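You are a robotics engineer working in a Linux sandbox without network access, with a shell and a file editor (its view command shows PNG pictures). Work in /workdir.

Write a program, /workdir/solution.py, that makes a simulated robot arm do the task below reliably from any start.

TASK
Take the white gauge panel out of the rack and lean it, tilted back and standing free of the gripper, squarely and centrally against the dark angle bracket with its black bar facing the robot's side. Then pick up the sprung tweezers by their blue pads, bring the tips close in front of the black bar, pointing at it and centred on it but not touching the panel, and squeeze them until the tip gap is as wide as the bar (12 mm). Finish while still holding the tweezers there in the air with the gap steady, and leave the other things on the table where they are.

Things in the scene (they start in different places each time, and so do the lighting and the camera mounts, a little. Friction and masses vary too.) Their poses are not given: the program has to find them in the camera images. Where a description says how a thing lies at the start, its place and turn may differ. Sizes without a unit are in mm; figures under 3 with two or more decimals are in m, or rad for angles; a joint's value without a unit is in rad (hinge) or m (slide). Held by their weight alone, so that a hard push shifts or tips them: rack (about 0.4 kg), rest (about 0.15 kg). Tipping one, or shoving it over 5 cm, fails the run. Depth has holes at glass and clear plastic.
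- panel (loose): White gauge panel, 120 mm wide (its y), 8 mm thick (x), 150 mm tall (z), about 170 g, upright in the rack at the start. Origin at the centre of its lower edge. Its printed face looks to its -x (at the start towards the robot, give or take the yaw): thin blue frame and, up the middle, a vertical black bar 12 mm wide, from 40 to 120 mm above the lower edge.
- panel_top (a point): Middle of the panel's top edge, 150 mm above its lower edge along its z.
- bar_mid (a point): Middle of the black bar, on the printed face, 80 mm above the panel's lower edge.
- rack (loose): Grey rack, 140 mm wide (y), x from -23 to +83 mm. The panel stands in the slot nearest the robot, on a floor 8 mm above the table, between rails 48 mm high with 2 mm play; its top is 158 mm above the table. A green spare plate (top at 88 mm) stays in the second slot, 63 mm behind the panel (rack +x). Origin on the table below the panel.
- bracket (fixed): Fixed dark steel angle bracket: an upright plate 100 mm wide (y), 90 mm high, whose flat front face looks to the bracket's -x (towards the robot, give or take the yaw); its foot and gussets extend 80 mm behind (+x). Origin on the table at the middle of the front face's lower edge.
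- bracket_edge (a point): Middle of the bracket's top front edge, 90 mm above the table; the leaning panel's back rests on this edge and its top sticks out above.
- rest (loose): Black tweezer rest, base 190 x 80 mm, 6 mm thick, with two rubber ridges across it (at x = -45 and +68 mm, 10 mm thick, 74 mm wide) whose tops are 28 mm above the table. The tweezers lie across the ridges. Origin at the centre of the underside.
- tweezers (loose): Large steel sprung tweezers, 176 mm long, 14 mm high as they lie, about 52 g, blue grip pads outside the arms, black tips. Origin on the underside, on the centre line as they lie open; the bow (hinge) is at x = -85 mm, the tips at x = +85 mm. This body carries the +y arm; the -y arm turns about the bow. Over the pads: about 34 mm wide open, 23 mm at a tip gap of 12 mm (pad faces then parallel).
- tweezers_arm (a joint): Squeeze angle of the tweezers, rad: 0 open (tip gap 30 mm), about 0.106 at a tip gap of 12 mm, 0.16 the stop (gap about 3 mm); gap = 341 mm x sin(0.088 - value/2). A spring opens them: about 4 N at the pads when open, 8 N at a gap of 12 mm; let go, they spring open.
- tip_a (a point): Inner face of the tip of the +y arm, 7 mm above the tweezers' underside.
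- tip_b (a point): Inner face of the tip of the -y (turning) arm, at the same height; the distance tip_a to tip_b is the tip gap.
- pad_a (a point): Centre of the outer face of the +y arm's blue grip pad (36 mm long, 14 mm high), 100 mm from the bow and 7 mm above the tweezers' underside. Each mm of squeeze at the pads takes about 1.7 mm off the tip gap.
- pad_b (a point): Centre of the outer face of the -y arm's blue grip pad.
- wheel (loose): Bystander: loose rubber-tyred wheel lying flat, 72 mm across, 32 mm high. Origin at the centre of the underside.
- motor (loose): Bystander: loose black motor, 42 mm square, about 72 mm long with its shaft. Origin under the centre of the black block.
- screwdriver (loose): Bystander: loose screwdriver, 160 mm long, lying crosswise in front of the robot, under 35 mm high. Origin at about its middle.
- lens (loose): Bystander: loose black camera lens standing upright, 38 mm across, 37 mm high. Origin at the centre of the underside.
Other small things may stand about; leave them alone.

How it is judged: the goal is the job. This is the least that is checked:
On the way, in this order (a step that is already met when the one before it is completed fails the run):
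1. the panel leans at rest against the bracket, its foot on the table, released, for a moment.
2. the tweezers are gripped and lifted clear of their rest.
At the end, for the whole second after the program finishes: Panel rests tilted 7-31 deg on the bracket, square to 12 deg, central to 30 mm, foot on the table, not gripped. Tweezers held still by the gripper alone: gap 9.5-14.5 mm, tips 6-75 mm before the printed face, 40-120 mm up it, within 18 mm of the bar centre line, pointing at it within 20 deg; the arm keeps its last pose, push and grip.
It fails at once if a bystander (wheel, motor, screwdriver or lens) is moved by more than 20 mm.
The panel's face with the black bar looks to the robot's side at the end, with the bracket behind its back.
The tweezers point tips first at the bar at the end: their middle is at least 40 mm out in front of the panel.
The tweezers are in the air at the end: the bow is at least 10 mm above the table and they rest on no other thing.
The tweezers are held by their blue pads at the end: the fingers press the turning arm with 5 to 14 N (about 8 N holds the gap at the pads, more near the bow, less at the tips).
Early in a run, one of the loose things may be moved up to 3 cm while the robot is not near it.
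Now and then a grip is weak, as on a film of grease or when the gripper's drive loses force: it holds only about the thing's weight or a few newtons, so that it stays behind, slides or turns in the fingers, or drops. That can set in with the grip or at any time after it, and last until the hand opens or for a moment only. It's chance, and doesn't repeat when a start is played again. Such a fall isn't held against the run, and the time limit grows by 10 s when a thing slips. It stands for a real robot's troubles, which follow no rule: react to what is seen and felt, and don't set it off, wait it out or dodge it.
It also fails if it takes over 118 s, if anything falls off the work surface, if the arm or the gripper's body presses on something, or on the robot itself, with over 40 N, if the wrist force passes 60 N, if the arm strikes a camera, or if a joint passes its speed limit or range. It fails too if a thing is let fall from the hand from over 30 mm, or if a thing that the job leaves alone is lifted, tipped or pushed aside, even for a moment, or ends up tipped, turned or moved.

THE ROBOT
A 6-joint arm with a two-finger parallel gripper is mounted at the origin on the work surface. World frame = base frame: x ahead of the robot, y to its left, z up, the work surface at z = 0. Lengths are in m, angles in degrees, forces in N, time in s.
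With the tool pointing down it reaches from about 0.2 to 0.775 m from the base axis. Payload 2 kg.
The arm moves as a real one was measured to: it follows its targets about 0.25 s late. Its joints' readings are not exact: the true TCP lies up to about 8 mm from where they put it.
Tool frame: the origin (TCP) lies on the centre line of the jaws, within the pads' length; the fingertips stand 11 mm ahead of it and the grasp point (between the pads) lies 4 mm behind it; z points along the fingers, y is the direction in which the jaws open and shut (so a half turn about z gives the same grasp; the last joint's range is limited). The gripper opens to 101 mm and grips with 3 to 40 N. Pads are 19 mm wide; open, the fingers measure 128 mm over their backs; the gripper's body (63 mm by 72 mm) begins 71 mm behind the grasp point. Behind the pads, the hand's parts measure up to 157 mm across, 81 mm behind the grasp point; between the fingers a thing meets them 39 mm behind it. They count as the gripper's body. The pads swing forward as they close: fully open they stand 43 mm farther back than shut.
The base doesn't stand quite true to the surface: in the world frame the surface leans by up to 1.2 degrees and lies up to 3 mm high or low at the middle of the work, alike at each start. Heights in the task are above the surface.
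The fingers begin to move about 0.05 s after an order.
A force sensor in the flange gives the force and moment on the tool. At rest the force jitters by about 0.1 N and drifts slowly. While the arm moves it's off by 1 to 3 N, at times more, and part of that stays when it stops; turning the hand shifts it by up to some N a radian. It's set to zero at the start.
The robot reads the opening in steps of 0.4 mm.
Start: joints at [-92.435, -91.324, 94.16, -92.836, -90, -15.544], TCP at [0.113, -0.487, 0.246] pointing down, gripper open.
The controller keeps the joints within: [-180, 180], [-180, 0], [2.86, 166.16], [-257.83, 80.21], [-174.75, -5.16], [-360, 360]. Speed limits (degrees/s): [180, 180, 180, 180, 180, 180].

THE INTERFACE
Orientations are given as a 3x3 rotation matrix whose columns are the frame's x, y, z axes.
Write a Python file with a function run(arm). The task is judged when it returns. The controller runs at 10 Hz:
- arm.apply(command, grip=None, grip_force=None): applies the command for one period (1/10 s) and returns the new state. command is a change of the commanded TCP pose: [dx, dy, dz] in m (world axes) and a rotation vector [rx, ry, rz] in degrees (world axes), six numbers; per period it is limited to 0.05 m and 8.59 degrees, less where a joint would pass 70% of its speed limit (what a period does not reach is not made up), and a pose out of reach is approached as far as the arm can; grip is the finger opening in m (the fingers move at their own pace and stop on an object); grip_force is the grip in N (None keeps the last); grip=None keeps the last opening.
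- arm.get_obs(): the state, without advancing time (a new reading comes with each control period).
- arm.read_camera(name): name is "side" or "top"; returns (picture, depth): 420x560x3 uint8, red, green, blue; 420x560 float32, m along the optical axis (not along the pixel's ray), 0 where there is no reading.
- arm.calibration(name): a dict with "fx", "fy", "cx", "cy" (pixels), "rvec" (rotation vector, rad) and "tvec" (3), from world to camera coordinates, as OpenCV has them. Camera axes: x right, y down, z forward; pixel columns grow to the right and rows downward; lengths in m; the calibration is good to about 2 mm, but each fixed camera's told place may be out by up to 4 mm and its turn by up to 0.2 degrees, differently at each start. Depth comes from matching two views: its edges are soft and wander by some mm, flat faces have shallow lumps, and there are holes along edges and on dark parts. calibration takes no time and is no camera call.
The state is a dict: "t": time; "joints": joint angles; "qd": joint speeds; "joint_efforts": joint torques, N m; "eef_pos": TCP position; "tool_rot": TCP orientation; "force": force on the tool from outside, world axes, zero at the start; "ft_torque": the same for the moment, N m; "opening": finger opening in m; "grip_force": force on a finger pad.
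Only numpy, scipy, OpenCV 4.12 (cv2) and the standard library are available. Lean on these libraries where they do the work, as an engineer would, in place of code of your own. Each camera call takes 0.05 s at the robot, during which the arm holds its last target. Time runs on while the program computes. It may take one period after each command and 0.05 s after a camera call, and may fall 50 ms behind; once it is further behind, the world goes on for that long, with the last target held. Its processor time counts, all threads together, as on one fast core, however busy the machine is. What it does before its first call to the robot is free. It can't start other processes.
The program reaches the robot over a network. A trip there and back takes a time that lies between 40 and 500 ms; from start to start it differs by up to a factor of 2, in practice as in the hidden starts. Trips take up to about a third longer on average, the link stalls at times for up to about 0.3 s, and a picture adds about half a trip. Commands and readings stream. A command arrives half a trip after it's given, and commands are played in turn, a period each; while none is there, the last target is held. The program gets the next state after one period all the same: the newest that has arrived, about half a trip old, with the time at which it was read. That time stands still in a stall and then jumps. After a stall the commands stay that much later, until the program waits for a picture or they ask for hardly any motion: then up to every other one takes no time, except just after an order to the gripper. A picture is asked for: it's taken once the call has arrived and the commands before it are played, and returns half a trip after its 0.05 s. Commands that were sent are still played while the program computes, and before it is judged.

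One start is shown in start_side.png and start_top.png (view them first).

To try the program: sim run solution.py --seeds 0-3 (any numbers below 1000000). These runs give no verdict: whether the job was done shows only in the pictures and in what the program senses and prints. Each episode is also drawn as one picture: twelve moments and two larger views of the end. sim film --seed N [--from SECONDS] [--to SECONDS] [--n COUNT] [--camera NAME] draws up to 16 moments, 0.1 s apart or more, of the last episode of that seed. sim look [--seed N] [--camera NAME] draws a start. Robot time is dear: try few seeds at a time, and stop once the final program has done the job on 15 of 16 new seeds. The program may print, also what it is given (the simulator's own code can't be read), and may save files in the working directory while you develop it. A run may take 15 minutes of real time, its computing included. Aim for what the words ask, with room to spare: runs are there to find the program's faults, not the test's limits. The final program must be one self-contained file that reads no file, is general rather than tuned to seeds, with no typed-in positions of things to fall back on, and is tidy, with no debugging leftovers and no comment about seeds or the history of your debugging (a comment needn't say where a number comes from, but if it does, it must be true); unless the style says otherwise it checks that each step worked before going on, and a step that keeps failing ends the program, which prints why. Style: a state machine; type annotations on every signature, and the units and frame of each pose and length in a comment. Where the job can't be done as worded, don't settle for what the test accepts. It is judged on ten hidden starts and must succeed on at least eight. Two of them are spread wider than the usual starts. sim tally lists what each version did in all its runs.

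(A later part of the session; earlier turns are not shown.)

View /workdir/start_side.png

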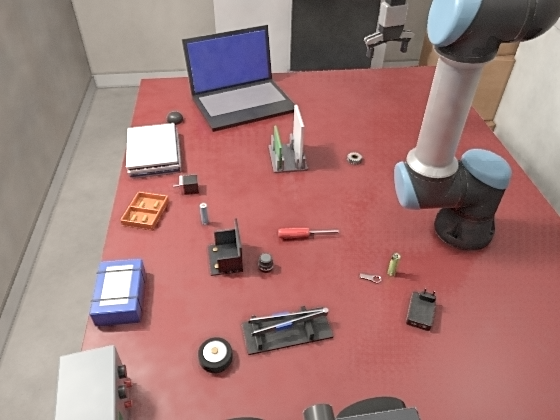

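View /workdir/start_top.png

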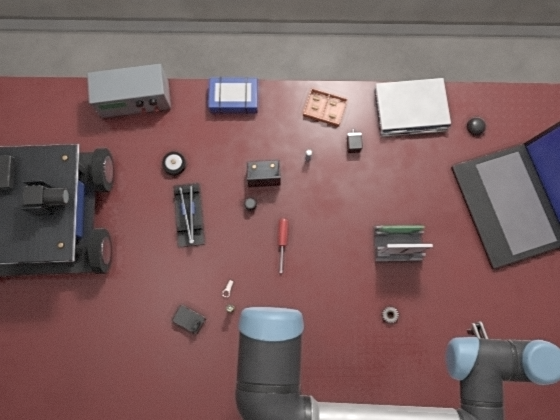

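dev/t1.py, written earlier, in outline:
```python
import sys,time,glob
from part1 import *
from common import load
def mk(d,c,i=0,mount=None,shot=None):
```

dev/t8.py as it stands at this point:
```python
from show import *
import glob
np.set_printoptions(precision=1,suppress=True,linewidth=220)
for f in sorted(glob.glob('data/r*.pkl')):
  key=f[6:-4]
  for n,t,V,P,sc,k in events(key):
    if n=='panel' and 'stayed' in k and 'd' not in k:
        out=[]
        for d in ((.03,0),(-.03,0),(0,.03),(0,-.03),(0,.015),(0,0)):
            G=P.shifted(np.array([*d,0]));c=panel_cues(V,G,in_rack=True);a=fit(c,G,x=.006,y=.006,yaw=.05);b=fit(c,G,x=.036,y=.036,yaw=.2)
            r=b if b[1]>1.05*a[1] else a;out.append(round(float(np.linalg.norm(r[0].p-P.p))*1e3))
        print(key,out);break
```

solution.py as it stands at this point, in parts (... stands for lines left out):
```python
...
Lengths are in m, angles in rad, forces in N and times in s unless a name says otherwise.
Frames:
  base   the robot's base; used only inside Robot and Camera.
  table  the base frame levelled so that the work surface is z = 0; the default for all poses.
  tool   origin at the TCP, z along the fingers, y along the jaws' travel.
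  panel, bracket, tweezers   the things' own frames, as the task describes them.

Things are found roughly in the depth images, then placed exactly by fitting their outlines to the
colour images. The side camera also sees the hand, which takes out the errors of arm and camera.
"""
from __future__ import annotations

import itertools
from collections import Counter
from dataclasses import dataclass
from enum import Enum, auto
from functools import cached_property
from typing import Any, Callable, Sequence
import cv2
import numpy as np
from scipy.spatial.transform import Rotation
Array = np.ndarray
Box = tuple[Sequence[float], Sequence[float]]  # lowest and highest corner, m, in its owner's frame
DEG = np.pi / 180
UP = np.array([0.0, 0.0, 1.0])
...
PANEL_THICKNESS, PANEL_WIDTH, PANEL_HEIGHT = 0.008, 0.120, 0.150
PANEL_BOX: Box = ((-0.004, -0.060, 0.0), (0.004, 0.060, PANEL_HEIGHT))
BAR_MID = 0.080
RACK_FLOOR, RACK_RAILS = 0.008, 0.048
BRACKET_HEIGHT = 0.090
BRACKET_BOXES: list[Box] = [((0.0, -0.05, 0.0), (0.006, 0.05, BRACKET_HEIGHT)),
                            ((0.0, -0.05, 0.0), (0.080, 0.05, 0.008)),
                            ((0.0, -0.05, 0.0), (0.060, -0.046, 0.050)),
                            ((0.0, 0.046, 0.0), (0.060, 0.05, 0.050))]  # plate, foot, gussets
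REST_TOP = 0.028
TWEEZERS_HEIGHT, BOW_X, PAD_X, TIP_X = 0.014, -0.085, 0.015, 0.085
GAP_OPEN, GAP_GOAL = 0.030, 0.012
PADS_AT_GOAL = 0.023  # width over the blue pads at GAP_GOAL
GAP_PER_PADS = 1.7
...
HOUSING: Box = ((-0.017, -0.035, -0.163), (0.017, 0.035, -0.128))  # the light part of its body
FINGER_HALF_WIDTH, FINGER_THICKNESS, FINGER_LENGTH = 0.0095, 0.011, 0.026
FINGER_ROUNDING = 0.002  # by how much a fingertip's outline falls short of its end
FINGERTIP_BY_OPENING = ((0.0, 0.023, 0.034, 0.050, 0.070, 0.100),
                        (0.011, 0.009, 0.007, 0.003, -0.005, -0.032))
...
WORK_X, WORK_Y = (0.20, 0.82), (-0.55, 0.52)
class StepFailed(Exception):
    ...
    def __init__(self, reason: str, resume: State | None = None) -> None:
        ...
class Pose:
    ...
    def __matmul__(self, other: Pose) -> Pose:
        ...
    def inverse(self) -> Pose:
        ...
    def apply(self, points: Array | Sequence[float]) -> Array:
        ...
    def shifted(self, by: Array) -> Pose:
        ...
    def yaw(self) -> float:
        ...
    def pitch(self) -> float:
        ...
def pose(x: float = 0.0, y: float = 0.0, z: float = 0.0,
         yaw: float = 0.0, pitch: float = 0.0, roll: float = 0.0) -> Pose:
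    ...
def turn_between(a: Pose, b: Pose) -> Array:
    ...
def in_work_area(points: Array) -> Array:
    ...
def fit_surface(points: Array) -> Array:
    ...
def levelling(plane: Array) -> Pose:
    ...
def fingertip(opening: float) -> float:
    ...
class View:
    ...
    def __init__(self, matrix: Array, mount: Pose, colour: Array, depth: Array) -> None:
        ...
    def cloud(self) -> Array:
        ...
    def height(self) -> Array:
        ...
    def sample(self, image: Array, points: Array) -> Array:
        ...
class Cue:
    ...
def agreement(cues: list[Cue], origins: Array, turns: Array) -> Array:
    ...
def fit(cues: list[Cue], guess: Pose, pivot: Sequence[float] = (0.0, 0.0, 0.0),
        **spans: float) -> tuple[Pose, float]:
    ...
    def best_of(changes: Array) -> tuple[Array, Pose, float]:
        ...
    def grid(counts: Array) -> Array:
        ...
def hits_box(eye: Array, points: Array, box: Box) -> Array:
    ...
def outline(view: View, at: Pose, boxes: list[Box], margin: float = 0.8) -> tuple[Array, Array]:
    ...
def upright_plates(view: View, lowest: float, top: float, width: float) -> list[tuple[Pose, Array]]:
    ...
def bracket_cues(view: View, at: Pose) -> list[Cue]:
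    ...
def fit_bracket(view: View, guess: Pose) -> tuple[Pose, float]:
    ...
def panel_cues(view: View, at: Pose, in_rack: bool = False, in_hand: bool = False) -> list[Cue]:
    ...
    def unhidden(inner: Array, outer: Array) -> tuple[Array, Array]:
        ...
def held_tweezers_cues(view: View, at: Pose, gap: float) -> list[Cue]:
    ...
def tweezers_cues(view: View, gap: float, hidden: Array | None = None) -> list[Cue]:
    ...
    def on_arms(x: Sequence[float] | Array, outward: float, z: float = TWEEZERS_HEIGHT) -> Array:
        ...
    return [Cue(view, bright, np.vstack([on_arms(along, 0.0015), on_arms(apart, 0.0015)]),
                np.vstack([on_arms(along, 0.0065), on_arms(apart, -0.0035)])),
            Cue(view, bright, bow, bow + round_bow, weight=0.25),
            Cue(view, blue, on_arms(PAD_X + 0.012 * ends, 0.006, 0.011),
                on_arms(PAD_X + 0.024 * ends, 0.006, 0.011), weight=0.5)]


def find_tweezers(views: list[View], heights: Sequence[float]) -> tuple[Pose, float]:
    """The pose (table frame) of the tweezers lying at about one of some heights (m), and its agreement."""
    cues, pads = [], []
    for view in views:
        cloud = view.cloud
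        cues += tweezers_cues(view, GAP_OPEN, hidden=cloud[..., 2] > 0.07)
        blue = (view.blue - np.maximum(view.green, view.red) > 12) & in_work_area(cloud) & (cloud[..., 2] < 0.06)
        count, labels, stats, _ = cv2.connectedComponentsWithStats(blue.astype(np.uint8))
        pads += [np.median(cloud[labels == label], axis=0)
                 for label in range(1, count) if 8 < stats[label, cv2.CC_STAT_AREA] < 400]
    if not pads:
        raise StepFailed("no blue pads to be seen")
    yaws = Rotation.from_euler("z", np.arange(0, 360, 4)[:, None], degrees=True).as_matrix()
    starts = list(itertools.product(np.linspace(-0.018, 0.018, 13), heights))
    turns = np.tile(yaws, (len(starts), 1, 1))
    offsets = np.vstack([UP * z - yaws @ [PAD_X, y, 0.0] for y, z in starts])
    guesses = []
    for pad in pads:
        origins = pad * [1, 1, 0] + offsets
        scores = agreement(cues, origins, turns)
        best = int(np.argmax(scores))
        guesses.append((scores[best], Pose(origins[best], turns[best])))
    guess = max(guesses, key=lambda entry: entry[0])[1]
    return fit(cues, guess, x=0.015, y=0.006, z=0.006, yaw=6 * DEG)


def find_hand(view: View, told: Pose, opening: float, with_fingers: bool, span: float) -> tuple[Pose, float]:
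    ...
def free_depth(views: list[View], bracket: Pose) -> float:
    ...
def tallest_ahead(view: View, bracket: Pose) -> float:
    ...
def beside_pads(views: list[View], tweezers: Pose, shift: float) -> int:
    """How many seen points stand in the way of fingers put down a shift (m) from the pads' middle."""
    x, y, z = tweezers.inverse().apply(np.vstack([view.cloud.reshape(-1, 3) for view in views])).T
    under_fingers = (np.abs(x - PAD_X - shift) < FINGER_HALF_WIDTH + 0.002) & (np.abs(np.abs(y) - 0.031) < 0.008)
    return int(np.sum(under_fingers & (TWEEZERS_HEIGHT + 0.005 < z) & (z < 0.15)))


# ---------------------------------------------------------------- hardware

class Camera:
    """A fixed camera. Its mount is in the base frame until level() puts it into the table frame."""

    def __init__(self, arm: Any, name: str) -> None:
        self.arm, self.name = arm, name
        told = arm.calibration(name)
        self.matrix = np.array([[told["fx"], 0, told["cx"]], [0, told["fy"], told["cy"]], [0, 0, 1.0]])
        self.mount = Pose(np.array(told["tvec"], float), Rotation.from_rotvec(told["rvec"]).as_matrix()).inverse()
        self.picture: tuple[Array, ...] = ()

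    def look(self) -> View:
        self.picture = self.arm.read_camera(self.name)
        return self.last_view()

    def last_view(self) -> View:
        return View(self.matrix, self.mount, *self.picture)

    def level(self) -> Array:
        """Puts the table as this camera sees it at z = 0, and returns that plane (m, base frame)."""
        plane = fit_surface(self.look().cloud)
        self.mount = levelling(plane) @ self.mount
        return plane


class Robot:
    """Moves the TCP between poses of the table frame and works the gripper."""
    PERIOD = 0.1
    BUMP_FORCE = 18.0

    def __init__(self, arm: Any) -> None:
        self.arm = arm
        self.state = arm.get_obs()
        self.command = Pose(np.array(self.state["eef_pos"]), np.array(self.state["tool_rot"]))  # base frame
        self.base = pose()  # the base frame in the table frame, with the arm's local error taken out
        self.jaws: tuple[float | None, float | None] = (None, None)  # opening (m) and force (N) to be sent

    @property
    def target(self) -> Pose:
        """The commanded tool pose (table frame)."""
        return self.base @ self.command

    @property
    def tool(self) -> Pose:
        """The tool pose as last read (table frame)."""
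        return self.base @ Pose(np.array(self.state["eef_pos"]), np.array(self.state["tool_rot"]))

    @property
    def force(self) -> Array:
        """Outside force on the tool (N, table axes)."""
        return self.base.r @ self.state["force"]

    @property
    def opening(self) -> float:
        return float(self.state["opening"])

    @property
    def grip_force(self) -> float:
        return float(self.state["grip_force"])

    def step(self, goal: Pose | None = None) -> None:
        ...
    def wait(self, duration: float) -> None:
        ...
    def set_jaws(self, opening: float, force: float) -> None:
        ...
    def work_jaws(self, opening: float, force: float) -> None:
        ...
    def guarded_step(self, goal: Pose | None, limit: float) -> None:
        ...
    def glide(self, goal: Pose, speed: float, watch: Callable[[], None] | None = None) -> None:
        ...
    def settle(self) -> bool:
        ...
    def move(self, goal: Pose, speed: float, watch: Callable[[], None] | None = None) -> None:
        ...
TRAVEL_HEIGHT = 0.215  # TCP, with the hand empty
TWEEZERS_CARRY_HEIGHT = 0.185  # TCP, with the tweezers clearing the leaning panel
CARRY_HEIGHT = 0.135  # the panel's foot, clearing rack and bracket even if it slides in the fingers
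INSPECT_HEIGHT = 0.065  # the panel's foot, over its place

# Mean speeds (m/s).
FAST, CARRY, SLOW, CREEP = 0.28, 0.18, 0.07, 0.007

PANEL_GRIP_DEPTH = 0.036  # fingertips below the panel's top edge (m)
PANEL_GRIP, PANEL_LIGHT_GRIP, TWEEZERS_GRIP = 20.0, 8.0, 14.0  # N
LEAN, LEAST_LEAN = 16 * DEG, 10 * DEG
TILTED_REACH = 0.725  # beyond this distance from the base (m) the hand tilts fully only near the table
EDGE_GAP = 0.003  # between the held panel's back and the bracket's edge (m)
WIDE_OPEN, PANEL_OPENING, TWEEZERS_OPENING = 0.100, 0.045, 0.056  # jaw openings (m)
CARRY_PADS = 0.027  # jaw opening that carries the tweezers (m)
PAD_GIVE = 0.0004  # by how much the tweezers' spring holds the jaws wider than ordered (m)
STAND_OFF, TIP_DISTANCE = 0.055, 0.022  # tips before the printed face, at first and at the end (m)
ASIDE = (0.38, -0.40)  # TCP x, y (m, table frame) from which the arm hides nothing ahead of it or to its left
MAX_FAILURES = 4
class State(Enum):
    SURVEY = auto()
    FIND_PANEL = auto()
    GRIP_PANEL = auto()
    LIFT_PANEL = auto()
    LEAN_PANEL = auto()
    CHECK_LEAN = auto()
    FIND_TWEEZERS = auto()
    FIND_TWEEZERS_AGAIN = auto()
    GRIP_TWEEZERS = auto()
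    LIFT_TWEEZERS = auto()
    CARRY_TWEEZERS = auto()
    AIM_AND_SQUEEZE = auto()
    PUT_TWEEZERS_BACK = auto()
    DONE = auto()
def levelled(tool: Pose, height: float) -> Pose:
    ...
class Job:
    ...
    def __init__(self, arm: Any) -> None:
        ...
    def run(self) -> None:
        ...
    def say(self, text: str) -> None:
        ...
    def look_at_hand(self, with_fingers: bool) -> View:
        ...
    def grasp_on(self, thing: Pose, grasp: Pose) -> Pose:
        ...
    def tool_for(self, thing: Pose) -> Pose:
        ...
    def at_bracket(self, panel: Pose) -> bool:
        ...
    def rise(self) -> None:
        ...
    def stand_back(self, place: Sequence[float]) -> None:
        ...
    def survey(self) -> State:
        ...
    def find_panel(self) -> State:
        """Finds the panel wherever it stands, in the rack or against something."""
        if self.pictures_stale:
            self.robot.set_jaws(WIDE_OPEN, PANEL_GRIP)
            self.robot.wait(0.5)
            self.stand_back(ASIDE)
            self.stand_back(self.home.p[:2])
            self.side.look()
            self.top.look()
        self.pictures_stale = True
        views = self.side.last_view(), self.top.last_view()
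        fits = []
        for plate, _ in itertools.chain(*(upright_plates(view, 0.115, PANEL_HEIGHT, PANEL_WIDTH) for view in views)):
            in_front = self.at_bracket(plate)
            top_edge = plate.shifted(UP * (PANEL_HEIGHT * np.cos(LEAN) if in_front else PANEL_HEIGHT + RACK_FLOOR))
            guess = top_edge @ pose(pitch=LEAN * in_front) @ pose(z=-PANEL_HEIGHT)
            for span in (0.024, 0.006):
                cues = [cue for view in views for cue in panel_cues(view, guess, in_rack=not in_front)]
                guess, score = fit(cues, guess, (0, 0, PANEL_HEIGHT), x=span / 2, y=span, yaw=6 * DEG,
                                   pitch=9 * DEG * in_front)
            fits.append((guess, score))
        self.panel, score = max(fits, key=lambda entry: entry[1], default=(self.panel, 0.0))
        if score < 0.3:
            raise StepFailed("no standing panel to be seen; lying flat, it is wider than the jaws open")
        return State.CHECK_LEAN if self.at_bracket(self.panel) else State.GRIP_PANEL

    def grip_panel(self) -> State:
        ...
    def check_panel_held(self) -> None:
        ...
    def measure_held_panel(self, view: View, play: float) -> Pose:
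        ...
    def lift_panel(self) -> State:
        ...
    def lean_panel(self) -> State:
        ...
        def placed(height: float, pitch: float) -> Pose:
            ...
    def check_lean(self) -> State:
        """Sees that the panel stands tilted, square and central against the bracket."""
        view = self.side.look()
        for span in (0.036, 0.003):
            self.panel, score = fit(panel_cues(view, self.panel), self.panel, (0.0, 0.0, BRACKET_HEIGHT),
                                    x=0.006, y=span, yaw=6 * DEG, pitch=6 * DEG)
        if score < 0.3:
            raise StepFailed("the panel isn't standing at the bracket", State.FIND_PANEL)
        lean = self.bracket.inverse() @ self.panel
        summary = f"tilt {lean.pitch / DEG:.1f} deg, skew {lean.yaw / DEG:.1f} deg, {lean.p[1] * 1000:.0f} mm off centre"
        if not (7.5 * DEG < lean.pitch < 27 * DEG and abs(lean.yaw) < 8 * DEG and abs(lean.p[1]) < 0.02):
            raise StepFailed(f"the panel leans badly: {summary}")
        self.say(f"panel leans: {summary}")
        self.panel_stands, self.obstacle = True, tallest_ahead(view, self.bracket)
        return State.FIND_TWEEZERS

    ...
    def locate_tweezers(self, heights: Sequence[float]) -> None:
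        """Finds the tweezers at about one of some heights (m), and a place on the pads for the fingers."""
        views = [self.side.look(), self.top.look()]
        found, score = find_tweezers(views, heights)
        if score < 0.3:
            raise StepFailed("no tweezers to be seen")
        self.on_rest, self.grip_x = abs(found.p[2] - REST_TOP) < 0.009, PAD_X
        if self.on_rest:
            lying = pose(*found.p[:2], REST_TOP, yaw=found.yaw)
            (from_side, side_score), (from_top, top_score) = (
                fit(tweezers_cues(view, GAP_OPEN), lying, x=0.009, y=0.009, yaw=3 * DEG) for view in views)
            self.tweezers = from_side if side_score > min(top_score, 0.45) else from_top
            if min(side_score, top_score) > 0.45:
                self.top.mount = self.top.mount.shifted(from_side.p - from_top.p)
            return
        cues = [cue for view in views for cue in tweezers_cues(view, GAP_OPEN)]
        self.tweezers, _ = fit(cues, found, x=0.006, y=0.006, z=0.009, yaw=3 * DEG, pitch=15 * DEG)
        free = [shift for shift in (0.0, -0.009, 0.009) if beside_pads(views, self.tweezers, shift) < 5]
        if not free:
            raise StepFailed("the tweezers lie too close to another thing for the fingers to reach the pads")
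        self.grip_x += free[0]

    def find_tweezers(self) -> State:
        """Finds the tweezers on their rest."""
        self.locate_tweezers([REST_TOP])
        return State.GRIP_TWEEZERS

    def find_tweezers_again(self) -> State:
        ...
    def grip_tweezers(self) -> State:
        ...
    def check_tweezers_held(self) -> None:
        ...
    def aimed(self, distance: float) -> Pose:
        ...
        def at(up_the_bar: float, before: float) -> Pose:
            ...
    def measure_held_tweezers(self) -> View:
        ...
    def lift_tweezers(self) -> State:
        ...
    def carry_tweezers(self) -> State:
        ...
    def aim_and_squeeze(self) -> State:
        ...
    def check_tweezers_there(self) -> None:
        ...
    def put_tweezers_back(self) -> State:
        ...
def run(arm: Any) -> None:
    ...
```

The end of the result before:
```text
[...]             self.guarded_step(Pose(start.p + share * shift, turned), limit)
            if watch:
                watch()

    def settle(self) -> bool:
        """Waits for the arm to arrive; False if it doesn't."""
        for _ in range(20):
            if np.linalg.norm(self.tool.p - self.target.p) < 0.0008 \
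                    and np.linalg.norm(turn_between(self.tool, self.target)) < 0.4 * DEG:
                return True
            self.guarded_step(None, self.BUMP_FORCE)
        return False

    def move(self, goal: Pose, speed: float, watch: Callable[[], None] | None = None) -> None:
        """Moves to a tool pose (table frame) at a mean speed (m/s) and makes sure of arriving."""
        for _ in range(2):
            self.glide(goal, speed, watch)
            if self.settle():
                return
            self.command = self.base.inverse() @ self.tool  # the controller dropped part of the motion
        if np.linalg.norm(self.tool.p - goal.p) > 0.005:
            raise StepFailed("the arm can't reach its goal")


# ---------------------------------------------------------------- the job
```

```bash
cd /workdir; python3 - <<'E'
def rep(a,b):
    global s
    assert a in s,a
    s=s.replace(a,b)
s=open('dev/part1.py').read()
rep("def find_tweezers(","def search_tweezers(");rep("placed exactly","placed closely")
open('dev/part1.py','w').write(s)
s=open('dev/part2.py').read()
rep("= find_tweezers(views","= search_tweezers(views")
s=s.replace("levelled(","facing_down(")
rep('''        summary = f"tilt {lean.pitch / DEG:.1f} deg, skew {lean.yaw / DEG:.1f} deg, {lean.p[1] * 1000:.0f} mm off centre"''','''        summary = (f"tilt {lean.pitch / DEG:.1f} deg, skew {lean.yaw / DEG:.1f} deg, "
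                   f"{lean.p[1] * 1000:.0f} mm off centre")''')
rep("    PERIOD = 0.1\n    BUMP_FORCE = 18.0\n","    PERIOD = 0.1  # s\n    BUMP_FORCE = 18.0  # N\n")
rep("    def opening(self) -> float:\n","    def opening(self) -> float:\n        \"\"\"The jaws' opening (m).\"\"\"\n")
rep("    def grip_force(self) -> float:\n","    def grip_force(self) -> float:\n        \"\"\"The force on a finger pad (N).\"\"\"\n")
rep('"""Finds the panel wherever it stands, in the rack or against something."""','"""Finds the panel where it stands, in the rack or against the bracket."""')
rep("LEAN, LEAST_LEAN = 16 * DEG, 10 * DEG","LEAN, LEAST_LEAN = 16 * DEG, 10 * DEG  # the panel's tilt, and the least it gets where room is short")
open('dev/part2.py','w').write(s)
E
cat dev/part1.py dev/part2.py > dev/sol.py; grep -v '^ *DBG(' dev/sol.py > solution.py; awk 'length>120{print FILENAME": "FNR}' solution.py; grep -c DBG solution.py
cat > dev/t9.py <<'E'
from t1 import *
import glob,pickle
for f in sorted(glob.glob('data/r*.pkl')+glob.glob('data/s*.pkl')):
    d=pickle.load(open(f,'rb'))
    if 'pics' in d: d={'side':[d['pics'][0][2]],'top':[d['pics'][1][2]],'side_cal':d['cal']['side'],'top_cal':d['cal']['top']}
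    T,S=mk(d,'top'),mk(d,'side');r=[]
    for v in (T,S):
        try: r.append(search_tweezers([v],[.028]))
        except StepFailed: r.append((pose(),0))
    print(f[5:-4],round(r[0][1],2),round(r[1][1],2),round(np.linalg.norm(r[0][0].p-r[1][0].p)*1e3),end=' | ')
E
python3 dev/t9.py
```

```text
0
r10601 0.64 0.74 10 | r17326 0.66 0.72 6 | r28584 0.65 0.73 10 | r28876 0.61 0.76 8 | r36301 0.69 0.75 12 | r37787 0.64 0.76 7 | r41496 0.68 0.64 7 | r42740 0.6 0.72 9 | r43196 0.67 0.73 17 | r43479 0.6 0.7 4 | r4696 0.63 0.78 6 | r47304 0.63 0.59 9 | r57223 0.59 0.69 5 | r58870 0.6 0.78 3 | r59511 0.65 0.71 5 | r68824 0.61 0.79 15 | r73141 0.62 0.74 5 | r75992 0.59 0.73 12 | r77877 0.63 0.75 12 | r7952 0.68 0.75 6 | r87778 0.64 0.75 10 | r88310 0.64 0.76 15 | r88930 0.65 0.73 10 | r93582 0.62 0.76 6 | r98277 0.56 0.78 3 | s0 0.64 0.76 7 | s1 0.61 0.76 8 | s10 0.56 0.78 3 | s11 0.65 0.69 13 | s12 0.68 0.64 7 | s2 0.69 0.77 8 | s22 0.66 0.72 6 | s23 0.65 0.76 5 | s25 0.59 0.72 12 | s29 0.66 0.79 12 | s3 0.66 0.74 5 | s36 0.6 0.71 7 | s4 0.61 0.72 10 | s5 0.58 0.78 3 | s6 0.61 0.79 15 | s7 0.63 0.71 9 | s8 0.65 0.7 3 | s9 0.67 0.74 6 |
```

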